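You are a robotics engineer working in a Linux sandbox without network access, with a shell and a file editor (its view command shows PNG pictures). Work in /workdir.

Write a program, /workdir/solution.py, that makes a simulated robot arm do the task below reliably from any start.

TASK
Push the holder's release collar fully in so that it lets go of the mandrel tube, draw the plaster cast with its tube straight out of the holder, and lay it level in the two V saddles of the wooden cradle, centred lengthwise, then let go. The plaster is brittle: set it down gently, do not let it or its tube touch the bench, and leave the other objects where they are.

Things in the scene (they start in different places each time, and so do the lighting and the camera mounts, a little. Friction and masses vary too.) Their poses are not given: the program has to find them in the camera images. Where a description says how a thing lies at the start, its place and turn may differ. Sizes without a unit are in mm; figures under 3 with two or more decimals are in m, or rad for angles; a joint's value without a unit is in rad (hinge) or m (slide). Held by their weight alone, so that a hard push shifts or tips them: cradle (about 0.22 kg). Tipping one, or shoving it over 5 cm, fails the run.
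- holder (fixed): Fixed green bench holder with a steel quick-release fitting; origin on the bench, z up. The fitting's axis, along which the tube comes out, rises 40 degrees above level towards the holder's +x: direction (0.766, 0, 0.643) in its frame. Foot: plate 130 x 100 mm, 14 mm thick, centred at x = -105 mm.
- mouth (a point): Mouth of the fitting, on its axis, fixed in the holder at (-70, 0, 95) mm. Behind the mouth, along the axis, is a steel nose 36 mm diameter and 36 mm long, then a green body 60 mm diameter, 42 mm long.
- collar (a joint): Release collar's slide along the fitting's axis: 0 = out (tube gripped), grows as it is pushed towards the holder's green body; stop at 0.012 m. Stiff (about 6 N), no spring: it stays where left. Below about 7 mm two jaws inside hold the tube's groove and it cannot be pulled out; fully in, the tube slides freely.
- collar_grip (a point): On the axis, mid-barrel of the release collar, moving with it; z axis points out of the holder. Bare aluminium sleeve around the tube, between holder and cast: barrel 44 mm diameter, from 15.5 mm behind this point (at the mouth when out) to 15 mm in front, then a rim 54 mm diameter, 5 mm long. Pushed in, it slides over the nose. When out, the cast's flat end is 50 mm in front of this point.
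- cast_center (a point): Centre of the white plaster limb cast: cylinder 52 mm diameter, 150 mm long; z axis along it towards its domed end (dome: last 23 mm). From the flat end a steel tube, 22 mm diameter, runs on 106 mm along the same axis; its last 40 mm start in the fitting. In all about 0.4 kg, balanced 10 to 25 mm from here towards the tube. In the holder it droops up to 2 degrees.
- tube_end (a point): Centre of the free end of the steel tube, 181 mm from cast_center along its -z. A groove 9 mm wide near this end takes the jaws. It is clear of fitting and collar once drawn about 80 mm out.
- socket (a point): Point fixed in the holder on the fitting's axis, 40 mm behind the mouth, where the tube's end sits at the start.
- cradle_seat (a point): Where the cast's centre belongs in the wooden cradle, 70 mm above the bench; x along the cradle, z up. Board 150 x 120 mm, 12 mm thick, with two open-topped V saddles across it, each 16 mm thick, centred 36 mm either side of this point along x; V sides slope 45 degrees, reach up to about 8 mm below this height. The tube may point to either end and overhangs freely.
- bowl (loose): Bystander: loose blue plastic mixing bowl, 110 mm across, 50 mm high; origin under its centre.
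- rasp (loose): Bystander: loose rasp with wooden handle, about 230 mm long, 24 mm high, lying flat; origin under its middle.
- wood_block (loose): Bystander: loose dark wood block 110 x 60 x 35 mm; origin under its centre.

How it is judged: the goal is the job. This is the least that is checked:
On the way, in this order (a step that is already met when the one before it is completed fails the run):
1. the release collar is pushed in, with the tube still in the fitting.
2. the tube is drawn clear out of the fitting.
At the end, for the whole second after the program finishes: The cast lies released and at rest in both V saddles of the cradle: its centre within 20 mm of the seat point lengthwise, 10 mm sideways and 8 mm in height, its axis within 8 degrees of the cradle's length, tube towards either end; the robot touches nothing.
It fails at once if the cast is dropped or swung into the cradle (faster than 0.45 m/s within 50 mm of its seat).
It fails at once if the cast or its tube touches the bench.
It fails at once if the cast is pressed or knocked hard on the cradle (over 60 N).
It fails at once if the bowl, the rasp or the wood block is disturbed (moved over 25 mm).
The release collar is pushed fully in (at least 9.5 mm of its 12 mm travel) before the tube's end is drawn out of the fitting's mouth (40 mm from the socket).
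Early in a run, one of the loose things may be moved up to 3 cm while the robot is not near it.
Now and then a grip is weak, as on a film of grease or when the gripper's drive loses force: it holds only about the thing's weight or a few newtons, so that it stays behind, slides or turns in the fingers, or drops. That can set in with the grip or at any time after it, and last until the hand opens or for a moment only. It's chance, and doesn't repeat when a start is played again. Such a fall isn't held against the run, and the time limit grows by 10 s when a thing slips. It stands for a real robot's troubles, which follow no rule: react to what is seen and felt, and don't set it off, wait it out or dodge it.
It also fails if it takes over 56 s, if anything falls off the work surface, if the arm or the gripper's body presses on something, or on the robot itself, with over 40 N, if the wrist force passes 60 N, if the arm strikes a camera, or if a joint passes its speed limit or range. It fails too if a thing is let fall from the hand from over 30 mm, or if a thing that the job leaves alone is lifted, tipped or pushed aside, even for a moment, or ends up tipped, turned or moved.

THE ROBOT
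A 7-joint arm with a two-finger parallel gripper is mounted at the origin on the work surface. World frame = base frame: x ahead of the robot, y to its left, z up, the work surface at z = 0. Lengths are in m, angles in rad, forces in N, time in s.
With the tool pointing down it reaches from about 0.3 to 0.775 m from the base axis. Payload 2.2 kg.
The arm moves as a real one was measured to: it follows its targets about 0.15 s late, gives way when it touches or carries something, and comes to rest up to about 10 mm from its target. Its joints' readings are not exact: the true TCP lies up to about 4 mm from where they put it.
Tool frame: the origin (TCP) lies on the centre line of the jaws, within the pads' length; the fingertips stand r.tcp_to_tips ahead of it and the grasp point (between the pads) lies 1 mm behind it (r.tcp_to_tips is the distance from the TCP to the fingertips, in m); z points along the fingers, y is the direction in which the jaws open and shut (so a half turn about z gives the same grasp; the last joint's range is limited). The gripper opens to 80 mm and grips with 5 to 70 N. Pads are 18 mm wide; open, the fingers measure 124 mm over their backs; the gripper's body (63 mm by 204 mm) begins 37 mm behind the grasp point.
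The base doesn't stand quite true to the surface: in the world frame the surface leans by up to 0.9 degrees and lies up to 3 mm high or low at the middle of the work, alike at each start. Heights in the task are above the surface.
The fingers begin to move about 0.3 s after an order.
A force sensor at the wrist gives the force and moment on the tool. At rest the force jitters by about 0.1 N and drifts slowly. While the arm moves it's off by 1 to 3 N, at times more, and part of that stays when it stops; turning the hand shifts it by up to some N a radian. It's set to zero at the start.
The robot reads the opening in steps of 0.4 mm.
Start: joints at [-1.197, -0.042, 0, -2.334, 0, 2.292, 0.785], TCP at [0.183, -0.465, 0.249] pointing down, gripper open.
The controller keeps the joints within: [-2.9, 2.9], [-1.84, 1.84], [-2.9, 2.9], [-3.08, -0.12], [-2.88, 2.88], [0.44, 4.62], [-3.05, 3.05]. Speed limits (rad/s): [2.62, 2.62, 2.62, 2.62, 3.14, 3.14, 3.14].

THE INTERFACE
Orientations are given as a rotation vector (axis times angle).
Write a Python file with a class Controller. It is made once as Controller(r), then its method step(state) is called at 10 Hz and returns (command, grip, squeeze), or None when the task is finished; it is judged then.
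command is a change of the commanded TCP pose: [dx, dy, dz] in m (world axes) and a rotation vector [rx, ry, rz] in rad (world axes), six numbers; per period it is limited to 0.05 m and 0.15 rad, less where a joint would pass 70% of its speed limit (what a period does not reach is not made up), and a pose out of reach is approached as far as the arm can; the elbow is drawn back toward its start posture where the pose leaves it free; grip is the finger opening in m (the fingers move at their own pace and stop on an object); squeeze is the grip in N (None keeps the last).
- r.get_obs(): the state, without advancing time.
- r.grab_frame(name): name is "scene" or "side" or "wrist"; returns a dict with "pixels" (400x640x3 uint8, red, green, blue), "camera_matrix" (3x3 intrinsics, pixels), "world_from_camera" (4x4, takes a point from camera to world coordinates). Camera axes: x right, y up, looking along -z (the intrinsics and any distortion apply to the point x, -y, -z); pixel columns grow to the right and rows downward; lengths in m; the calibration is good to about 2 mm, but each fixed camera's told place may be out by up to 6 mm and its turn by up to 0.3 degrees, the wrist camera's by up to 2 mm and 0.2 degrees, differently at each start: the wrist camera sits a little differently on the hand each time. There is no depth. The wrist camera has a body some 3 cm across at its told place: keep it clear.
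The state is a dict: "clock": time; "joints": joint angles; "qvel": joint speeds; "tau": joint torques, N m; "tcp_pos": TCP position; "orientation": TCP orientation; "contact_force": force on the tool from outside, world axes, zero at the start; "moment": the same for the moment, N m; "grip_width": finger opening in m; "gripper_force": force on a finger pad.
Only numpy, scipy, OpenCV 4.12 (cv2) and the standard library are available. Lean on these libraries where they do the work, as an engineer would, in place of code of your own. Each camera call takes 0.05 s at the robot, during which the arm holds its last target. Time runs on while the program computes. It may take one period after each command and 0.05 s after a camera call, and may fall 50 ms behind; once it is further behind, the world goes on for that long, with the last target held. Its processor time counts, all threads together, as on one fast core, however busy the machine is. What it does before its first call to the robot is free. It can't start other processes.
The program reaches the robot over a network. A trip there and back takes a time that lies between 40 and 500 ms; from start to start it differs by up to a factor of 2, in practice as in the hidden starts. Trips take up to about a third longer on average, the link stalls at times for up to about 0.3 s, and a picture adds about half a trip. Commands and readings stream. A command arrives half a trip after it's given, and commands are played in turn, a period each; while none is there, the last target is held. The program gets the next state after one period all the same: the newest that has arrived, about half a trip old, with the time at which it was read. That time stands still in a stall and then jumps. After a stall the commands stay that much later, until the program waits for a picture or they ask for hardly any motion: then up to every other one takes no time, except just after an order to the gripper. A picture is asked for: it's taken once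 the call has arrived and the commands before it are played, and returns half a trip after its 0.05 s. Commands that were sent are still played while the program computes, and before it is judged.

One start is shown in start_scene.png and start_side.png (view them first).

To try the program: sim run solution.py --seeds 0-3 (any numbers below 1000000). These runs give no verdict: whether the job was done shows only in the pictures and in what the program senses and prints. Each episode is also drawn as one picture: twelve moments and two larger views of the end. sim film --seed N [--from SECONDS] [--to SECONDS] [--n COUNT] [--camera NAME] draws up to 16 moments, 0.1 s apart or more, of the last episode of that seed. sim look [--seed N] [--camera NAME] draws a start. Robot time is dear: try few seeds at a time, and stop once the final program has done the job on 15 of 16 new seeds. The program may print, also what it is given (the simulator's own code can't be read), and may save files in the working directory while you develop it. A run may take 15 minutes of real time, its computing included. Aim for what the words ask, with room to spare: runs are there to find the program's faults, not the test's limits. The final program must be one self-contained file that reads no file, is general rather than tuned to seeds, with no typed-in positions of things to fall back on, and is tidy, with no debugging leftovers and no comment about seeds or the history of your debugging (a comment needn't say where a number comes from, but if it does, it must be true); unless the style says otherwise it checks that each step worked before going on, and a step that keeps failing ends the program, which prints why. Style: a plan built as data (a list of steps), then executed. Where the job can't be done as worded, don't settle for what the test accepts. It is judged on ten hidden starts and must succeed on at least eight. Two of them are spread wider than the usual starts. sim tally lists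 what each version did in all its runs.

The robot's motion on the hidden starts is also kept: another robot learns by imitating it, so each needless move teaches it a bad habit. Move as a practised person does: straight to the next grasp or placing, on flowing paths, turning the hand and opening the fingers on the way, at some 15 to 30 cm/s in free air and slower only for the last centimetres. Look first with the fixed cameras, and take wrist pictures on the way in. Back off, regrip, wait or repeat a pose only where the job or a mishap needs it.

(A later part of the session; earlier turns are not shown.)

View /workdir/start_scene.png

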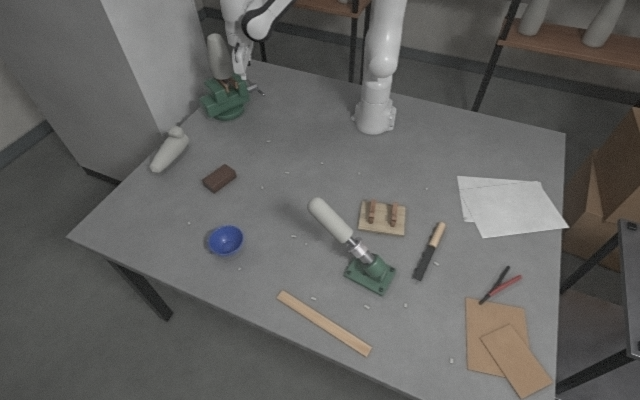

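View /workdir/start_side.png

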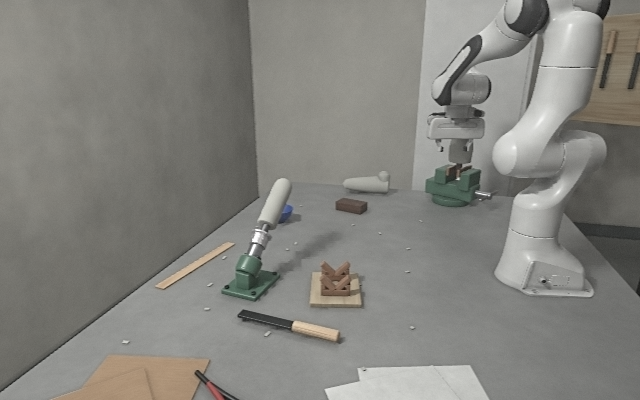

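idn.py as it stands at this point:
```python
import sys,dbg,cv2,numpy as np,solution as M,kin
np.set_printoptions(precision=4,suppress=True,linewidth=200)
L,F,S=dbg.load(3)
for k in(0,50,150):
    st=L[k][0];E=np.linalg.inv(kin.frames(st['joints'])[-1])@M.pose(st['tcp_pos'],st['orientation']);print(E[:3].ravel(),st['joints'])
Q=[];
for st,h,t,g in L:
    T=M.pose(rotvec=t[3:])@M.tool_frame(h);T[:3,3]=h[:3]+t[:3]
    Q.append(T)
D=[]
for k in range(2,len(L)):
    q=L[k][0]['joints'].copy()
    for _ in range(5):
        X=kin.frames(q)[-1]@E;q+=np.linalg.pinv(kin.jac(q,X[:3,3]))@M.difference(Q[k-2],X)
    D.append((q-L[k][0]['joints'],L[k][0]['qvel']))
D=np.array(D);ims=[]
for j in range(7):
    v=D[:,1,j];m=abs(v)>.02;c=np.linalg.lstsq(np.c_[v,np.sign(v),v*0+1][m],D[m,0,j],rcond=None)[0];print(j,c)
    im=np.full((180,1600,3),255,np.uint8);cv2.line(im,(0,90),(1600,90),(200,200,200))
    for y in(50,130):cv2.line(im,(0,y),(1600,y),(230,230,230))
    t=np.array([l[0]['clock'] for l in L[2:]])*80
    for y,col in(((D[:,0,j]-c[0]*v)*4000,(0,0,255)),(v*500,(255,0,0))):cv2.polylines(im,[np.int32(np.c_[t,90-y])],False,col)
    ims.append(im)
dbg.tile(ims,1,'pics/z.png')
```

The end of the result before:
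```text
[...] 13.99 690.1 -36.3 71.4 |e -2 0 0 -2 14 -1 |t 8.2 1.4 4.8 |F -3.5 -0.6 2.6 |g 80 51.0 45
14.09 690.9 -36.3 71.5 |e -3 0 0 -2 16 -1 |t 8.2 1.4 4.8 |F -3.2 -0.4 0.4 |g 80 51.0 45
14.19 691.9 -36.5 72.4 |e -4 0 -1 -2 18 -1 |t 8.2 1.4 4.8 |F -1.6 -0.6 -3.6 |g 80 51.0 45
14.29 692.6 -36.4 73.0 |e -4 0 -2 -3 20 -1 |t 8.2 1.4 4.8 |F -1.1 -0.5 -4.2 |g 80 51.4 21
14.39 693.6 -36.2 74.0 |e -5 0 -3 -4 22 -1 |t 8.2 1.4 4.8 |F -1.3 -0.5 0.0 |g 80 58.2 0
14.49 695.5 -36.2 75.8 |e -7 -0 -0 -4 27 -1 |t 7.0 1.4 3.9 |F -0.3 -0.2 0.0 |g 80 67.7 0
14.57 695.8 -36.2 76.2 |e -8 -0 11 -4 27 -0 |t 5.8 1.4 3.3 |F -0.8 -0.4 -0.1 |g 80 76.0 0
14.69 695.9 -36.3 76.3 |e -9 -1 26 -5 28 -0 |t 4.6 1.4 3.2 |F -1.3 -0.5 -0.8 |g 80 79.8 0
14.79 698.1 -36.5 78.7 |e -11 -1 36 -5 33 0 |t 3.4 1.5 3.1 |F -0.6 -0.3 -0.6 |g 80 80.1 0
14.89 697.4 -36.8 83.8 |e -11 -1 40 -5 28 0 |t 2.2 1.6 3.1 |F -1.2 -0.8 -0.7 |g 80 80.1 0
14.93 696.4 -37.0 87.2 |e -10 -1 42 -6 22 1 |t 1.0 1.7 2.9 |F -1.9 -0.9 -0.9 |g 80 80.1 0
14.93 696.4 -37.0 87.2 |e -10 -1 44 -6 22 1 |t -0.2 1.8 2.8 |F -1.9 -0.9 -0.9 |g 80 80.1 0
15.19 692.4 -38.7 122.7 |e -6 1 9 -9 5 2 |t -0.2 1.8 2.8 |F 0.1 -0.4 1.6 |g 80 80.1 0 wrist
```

```bash
cd /workdir; cat > idn.py <<'E'
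import sys,dbg,cv2,numpy as np,solution as M,kin
np.set_printoptions(precision=4,suppress=True,linewidth=200)
def recon(seed,k):
    L,F,S=dbg.load(seed);E=M.pose((0,0,.2112),(0,0,-np.pi/4))
    q0=L[0][0]['joints'].copy();q=q0.copy();T=kin.frames(q)[-1]@E;Q=[]
    for s in S[:-1]:
        c=s['cmd'];p=T[:3,3]+c[:3];T=M.pose(rotvec=c[3:])@T;T[:3,3]=p
        for i in range(3):
            X=kin.frames(q)[-1]@E;J=kin.jac(q,X[:3,3]);P=np.linalg.pinv(J)
            q=q+P@M.difference(T,X)+(i==0)*k*(np.eye(7)-P@J)@(q0-q)
        Q.append(q)
    return L,F,np.array(Q)
if __name__=='__main__':
  res=[]
  for k in(.02,.03,.04,.045,.05,.055,.06,.08):
    L,F,Q=recon(sys.argv[1],k);q=np.array([l[0]['joints'] for l in L]);res.append((np.abs(Q[45:-2,2]-q[48:,2]).mean(),k))
  print(res);L,F,Q=recon(sys.argv[1],min(res)[1])
  v=np.array([l[0]['qvel'] for l in L])[2:];e=Q[:-1]-q[2:];t=np.array([l[0]['clock'] for l in L]);ok=abs(t[2:]-t[:-2]-.2)<.015;t=t[2:];ims=[]
  for j in range(7):
    m=ok&(abs(v[:,j])>.015);A=np.c_[v[:,j],np.sign(v[:,j]),t*0+1];c=np.linalg.lstsq(A[m],e[m,j],rcond=None)[0];print(j,c,np.std(A[m]@c-e[m,j]))
    im=np.full((180,1600,3),255,np.uint8);cv2.line(im,(0,90),(1600,90),(200,200,200))
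    for y in(70,110):cv2.line(im,(0,y),(1600,y),(230,230,230))
    for y,col in(((e[:,j]-c[0]*v[:,j])*2000,(0,0,255)),(np.tanh(v[:,j]*10)*60,(255,0,0))):cv2.polylines(im,[np.int32(np.c_[t*100,90-y][ok])],False,col)
    ims.append(im)
  dbg.tile(ims,1,'pics/z.png')
E
python3 idn.py 3
```

View /workdir/pics/z.png

```text
[(np.float64(0.5980780626202307), 0.02), (np.float64(0.5861692595752181), 0.03), (np.float64(0.5821008321932925), 0.04), (np.float64(0.5813901937718843), 0.045), (np.float64(0.5811506766622502), 0.05), (np.float64(0.5812104779105409), 0.055), (np.float64(0.5814586866358471), 0.06), (np.float64(0.5832129237756142), 0.08)]
0 [ 0.707   0.0714 -0.464 ] 0.10702232180824676
1 [0.1389 0.0465 0.0302] 0.021655359016257272
2 [-0.2485 -0.0229  0.4053] 0.21962815655154005
3 [0.1996 0.0203 0.0137] 0.021000588760642532
4 [ 0.0215 -0.0155 -0.1406] 0.10887479270987656
5 [ 0.1758 -0.0182 -0.0543] 0.03193700544183049
6 [ 0.2364 -0.0158  0.0695] 0.09129250705314258
```

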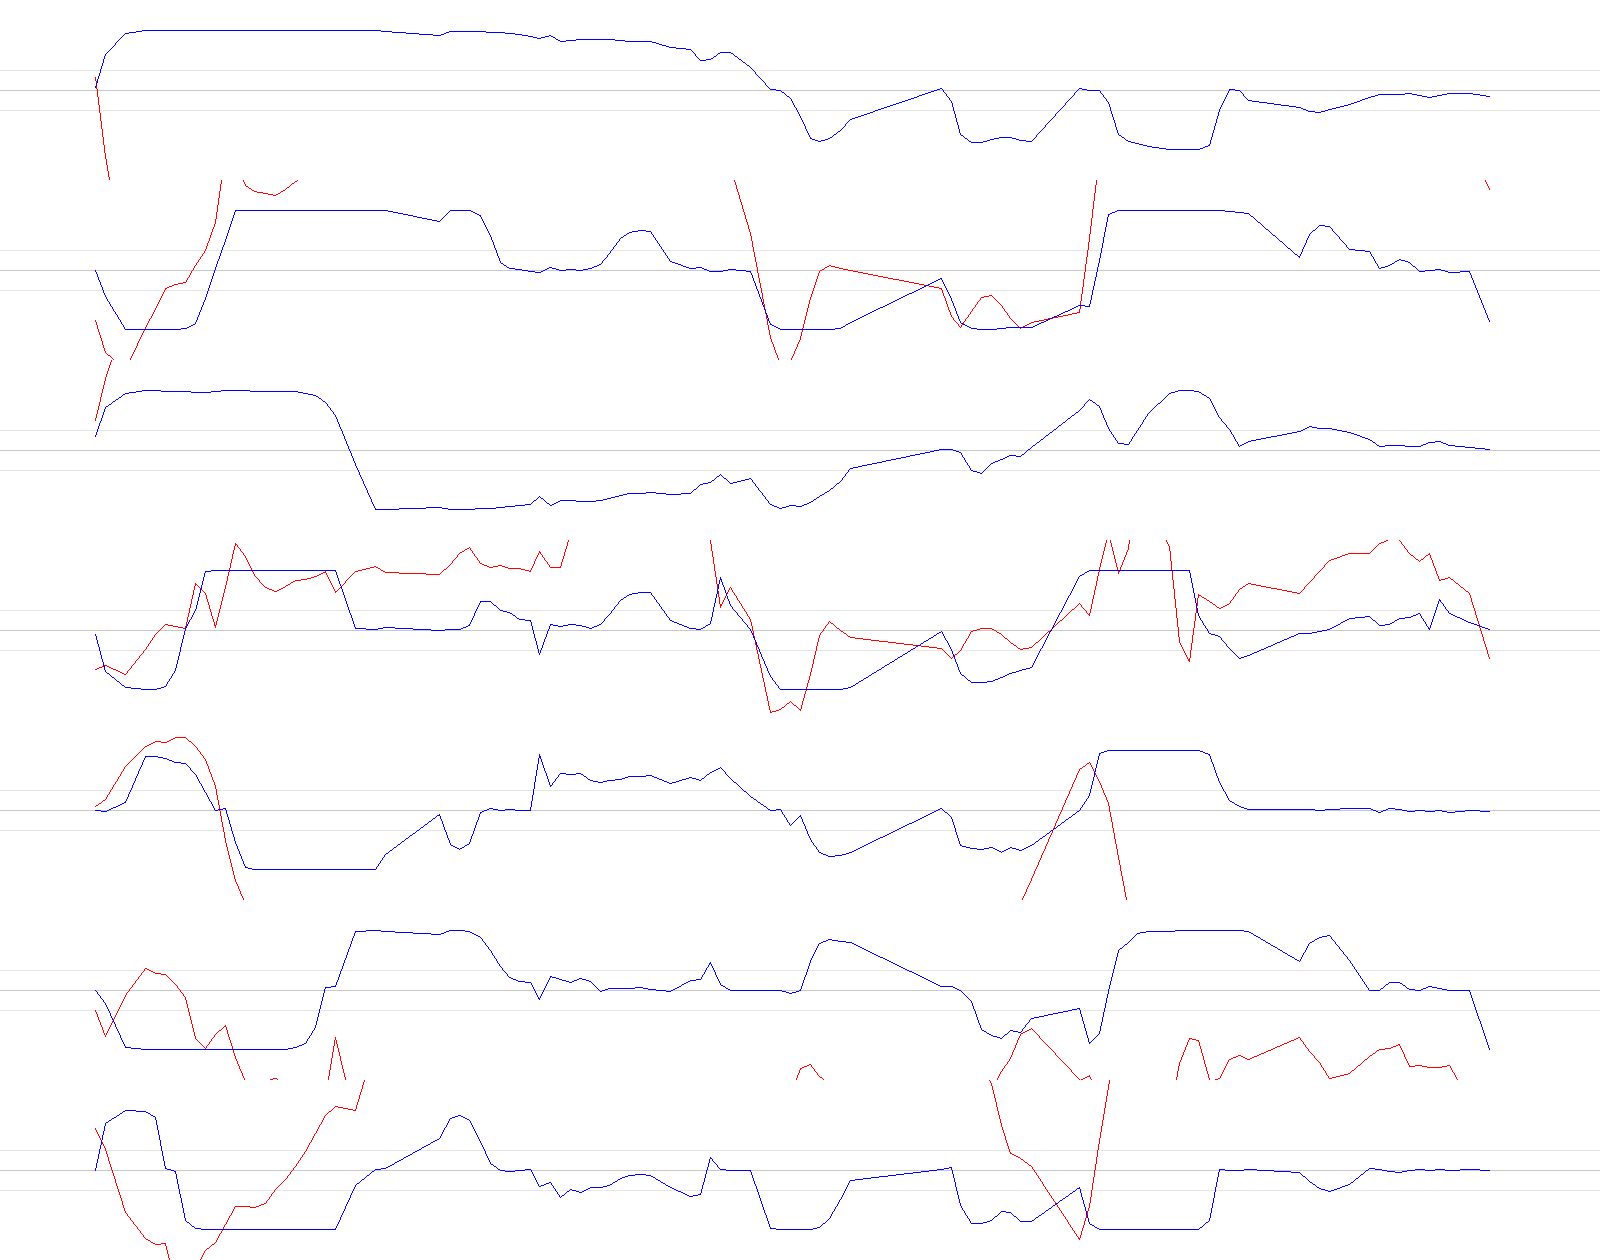

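```bash
cd /workdir; sed -i 's/@(q0-q)$/@((q0-q)*np.eye(7)[2])/; s/for k in(.02,.03,.04,.045,.05,.055,.06,.08)/for k in(.06,.08,.09,.1,.11,.12,.13,.14,.15,.17,.2)/' idn.py; python3 idn.py 3 | sed 's/np.float64//g'
```

View /workdir/pics/z.png

```text
[((0.18837572531157754), 0.06), ((0.1487113672374744), 0.08), ((0.13615389802395314), 0.09), ((0.12668470228310433), 0.1), ((0.11946925136650648), 0.11), ((0.11391579716302541), 0.12), ((0.1096003382629774), 0.13), ((0.10621597586205303), 0.14), ((0.10381521776097895), 0.15), ((0.1009533063826771), 0.17), ((0.0990805019025496), 0.2)]
0 [ 0.378   0.0524 -0.0537] 0.0621517717908965
1 [ 0.1661  0.0207 -0.0044] 0.025976336197224236
2 [ 0.3503 -0.0341  0.0096] 0.11902787773059244
3 [0.2182 0.0149 0.0027] 0.019383366949731907
4 [ 0.1288  0.0158 -0.0165] 0.03203455629997876
5 [ 0.1602  0.0208 -0.007 ] 0.018483729326535123
6 [ 0.1823 -0.0029 -0.0104] 0.024126953007957398
```

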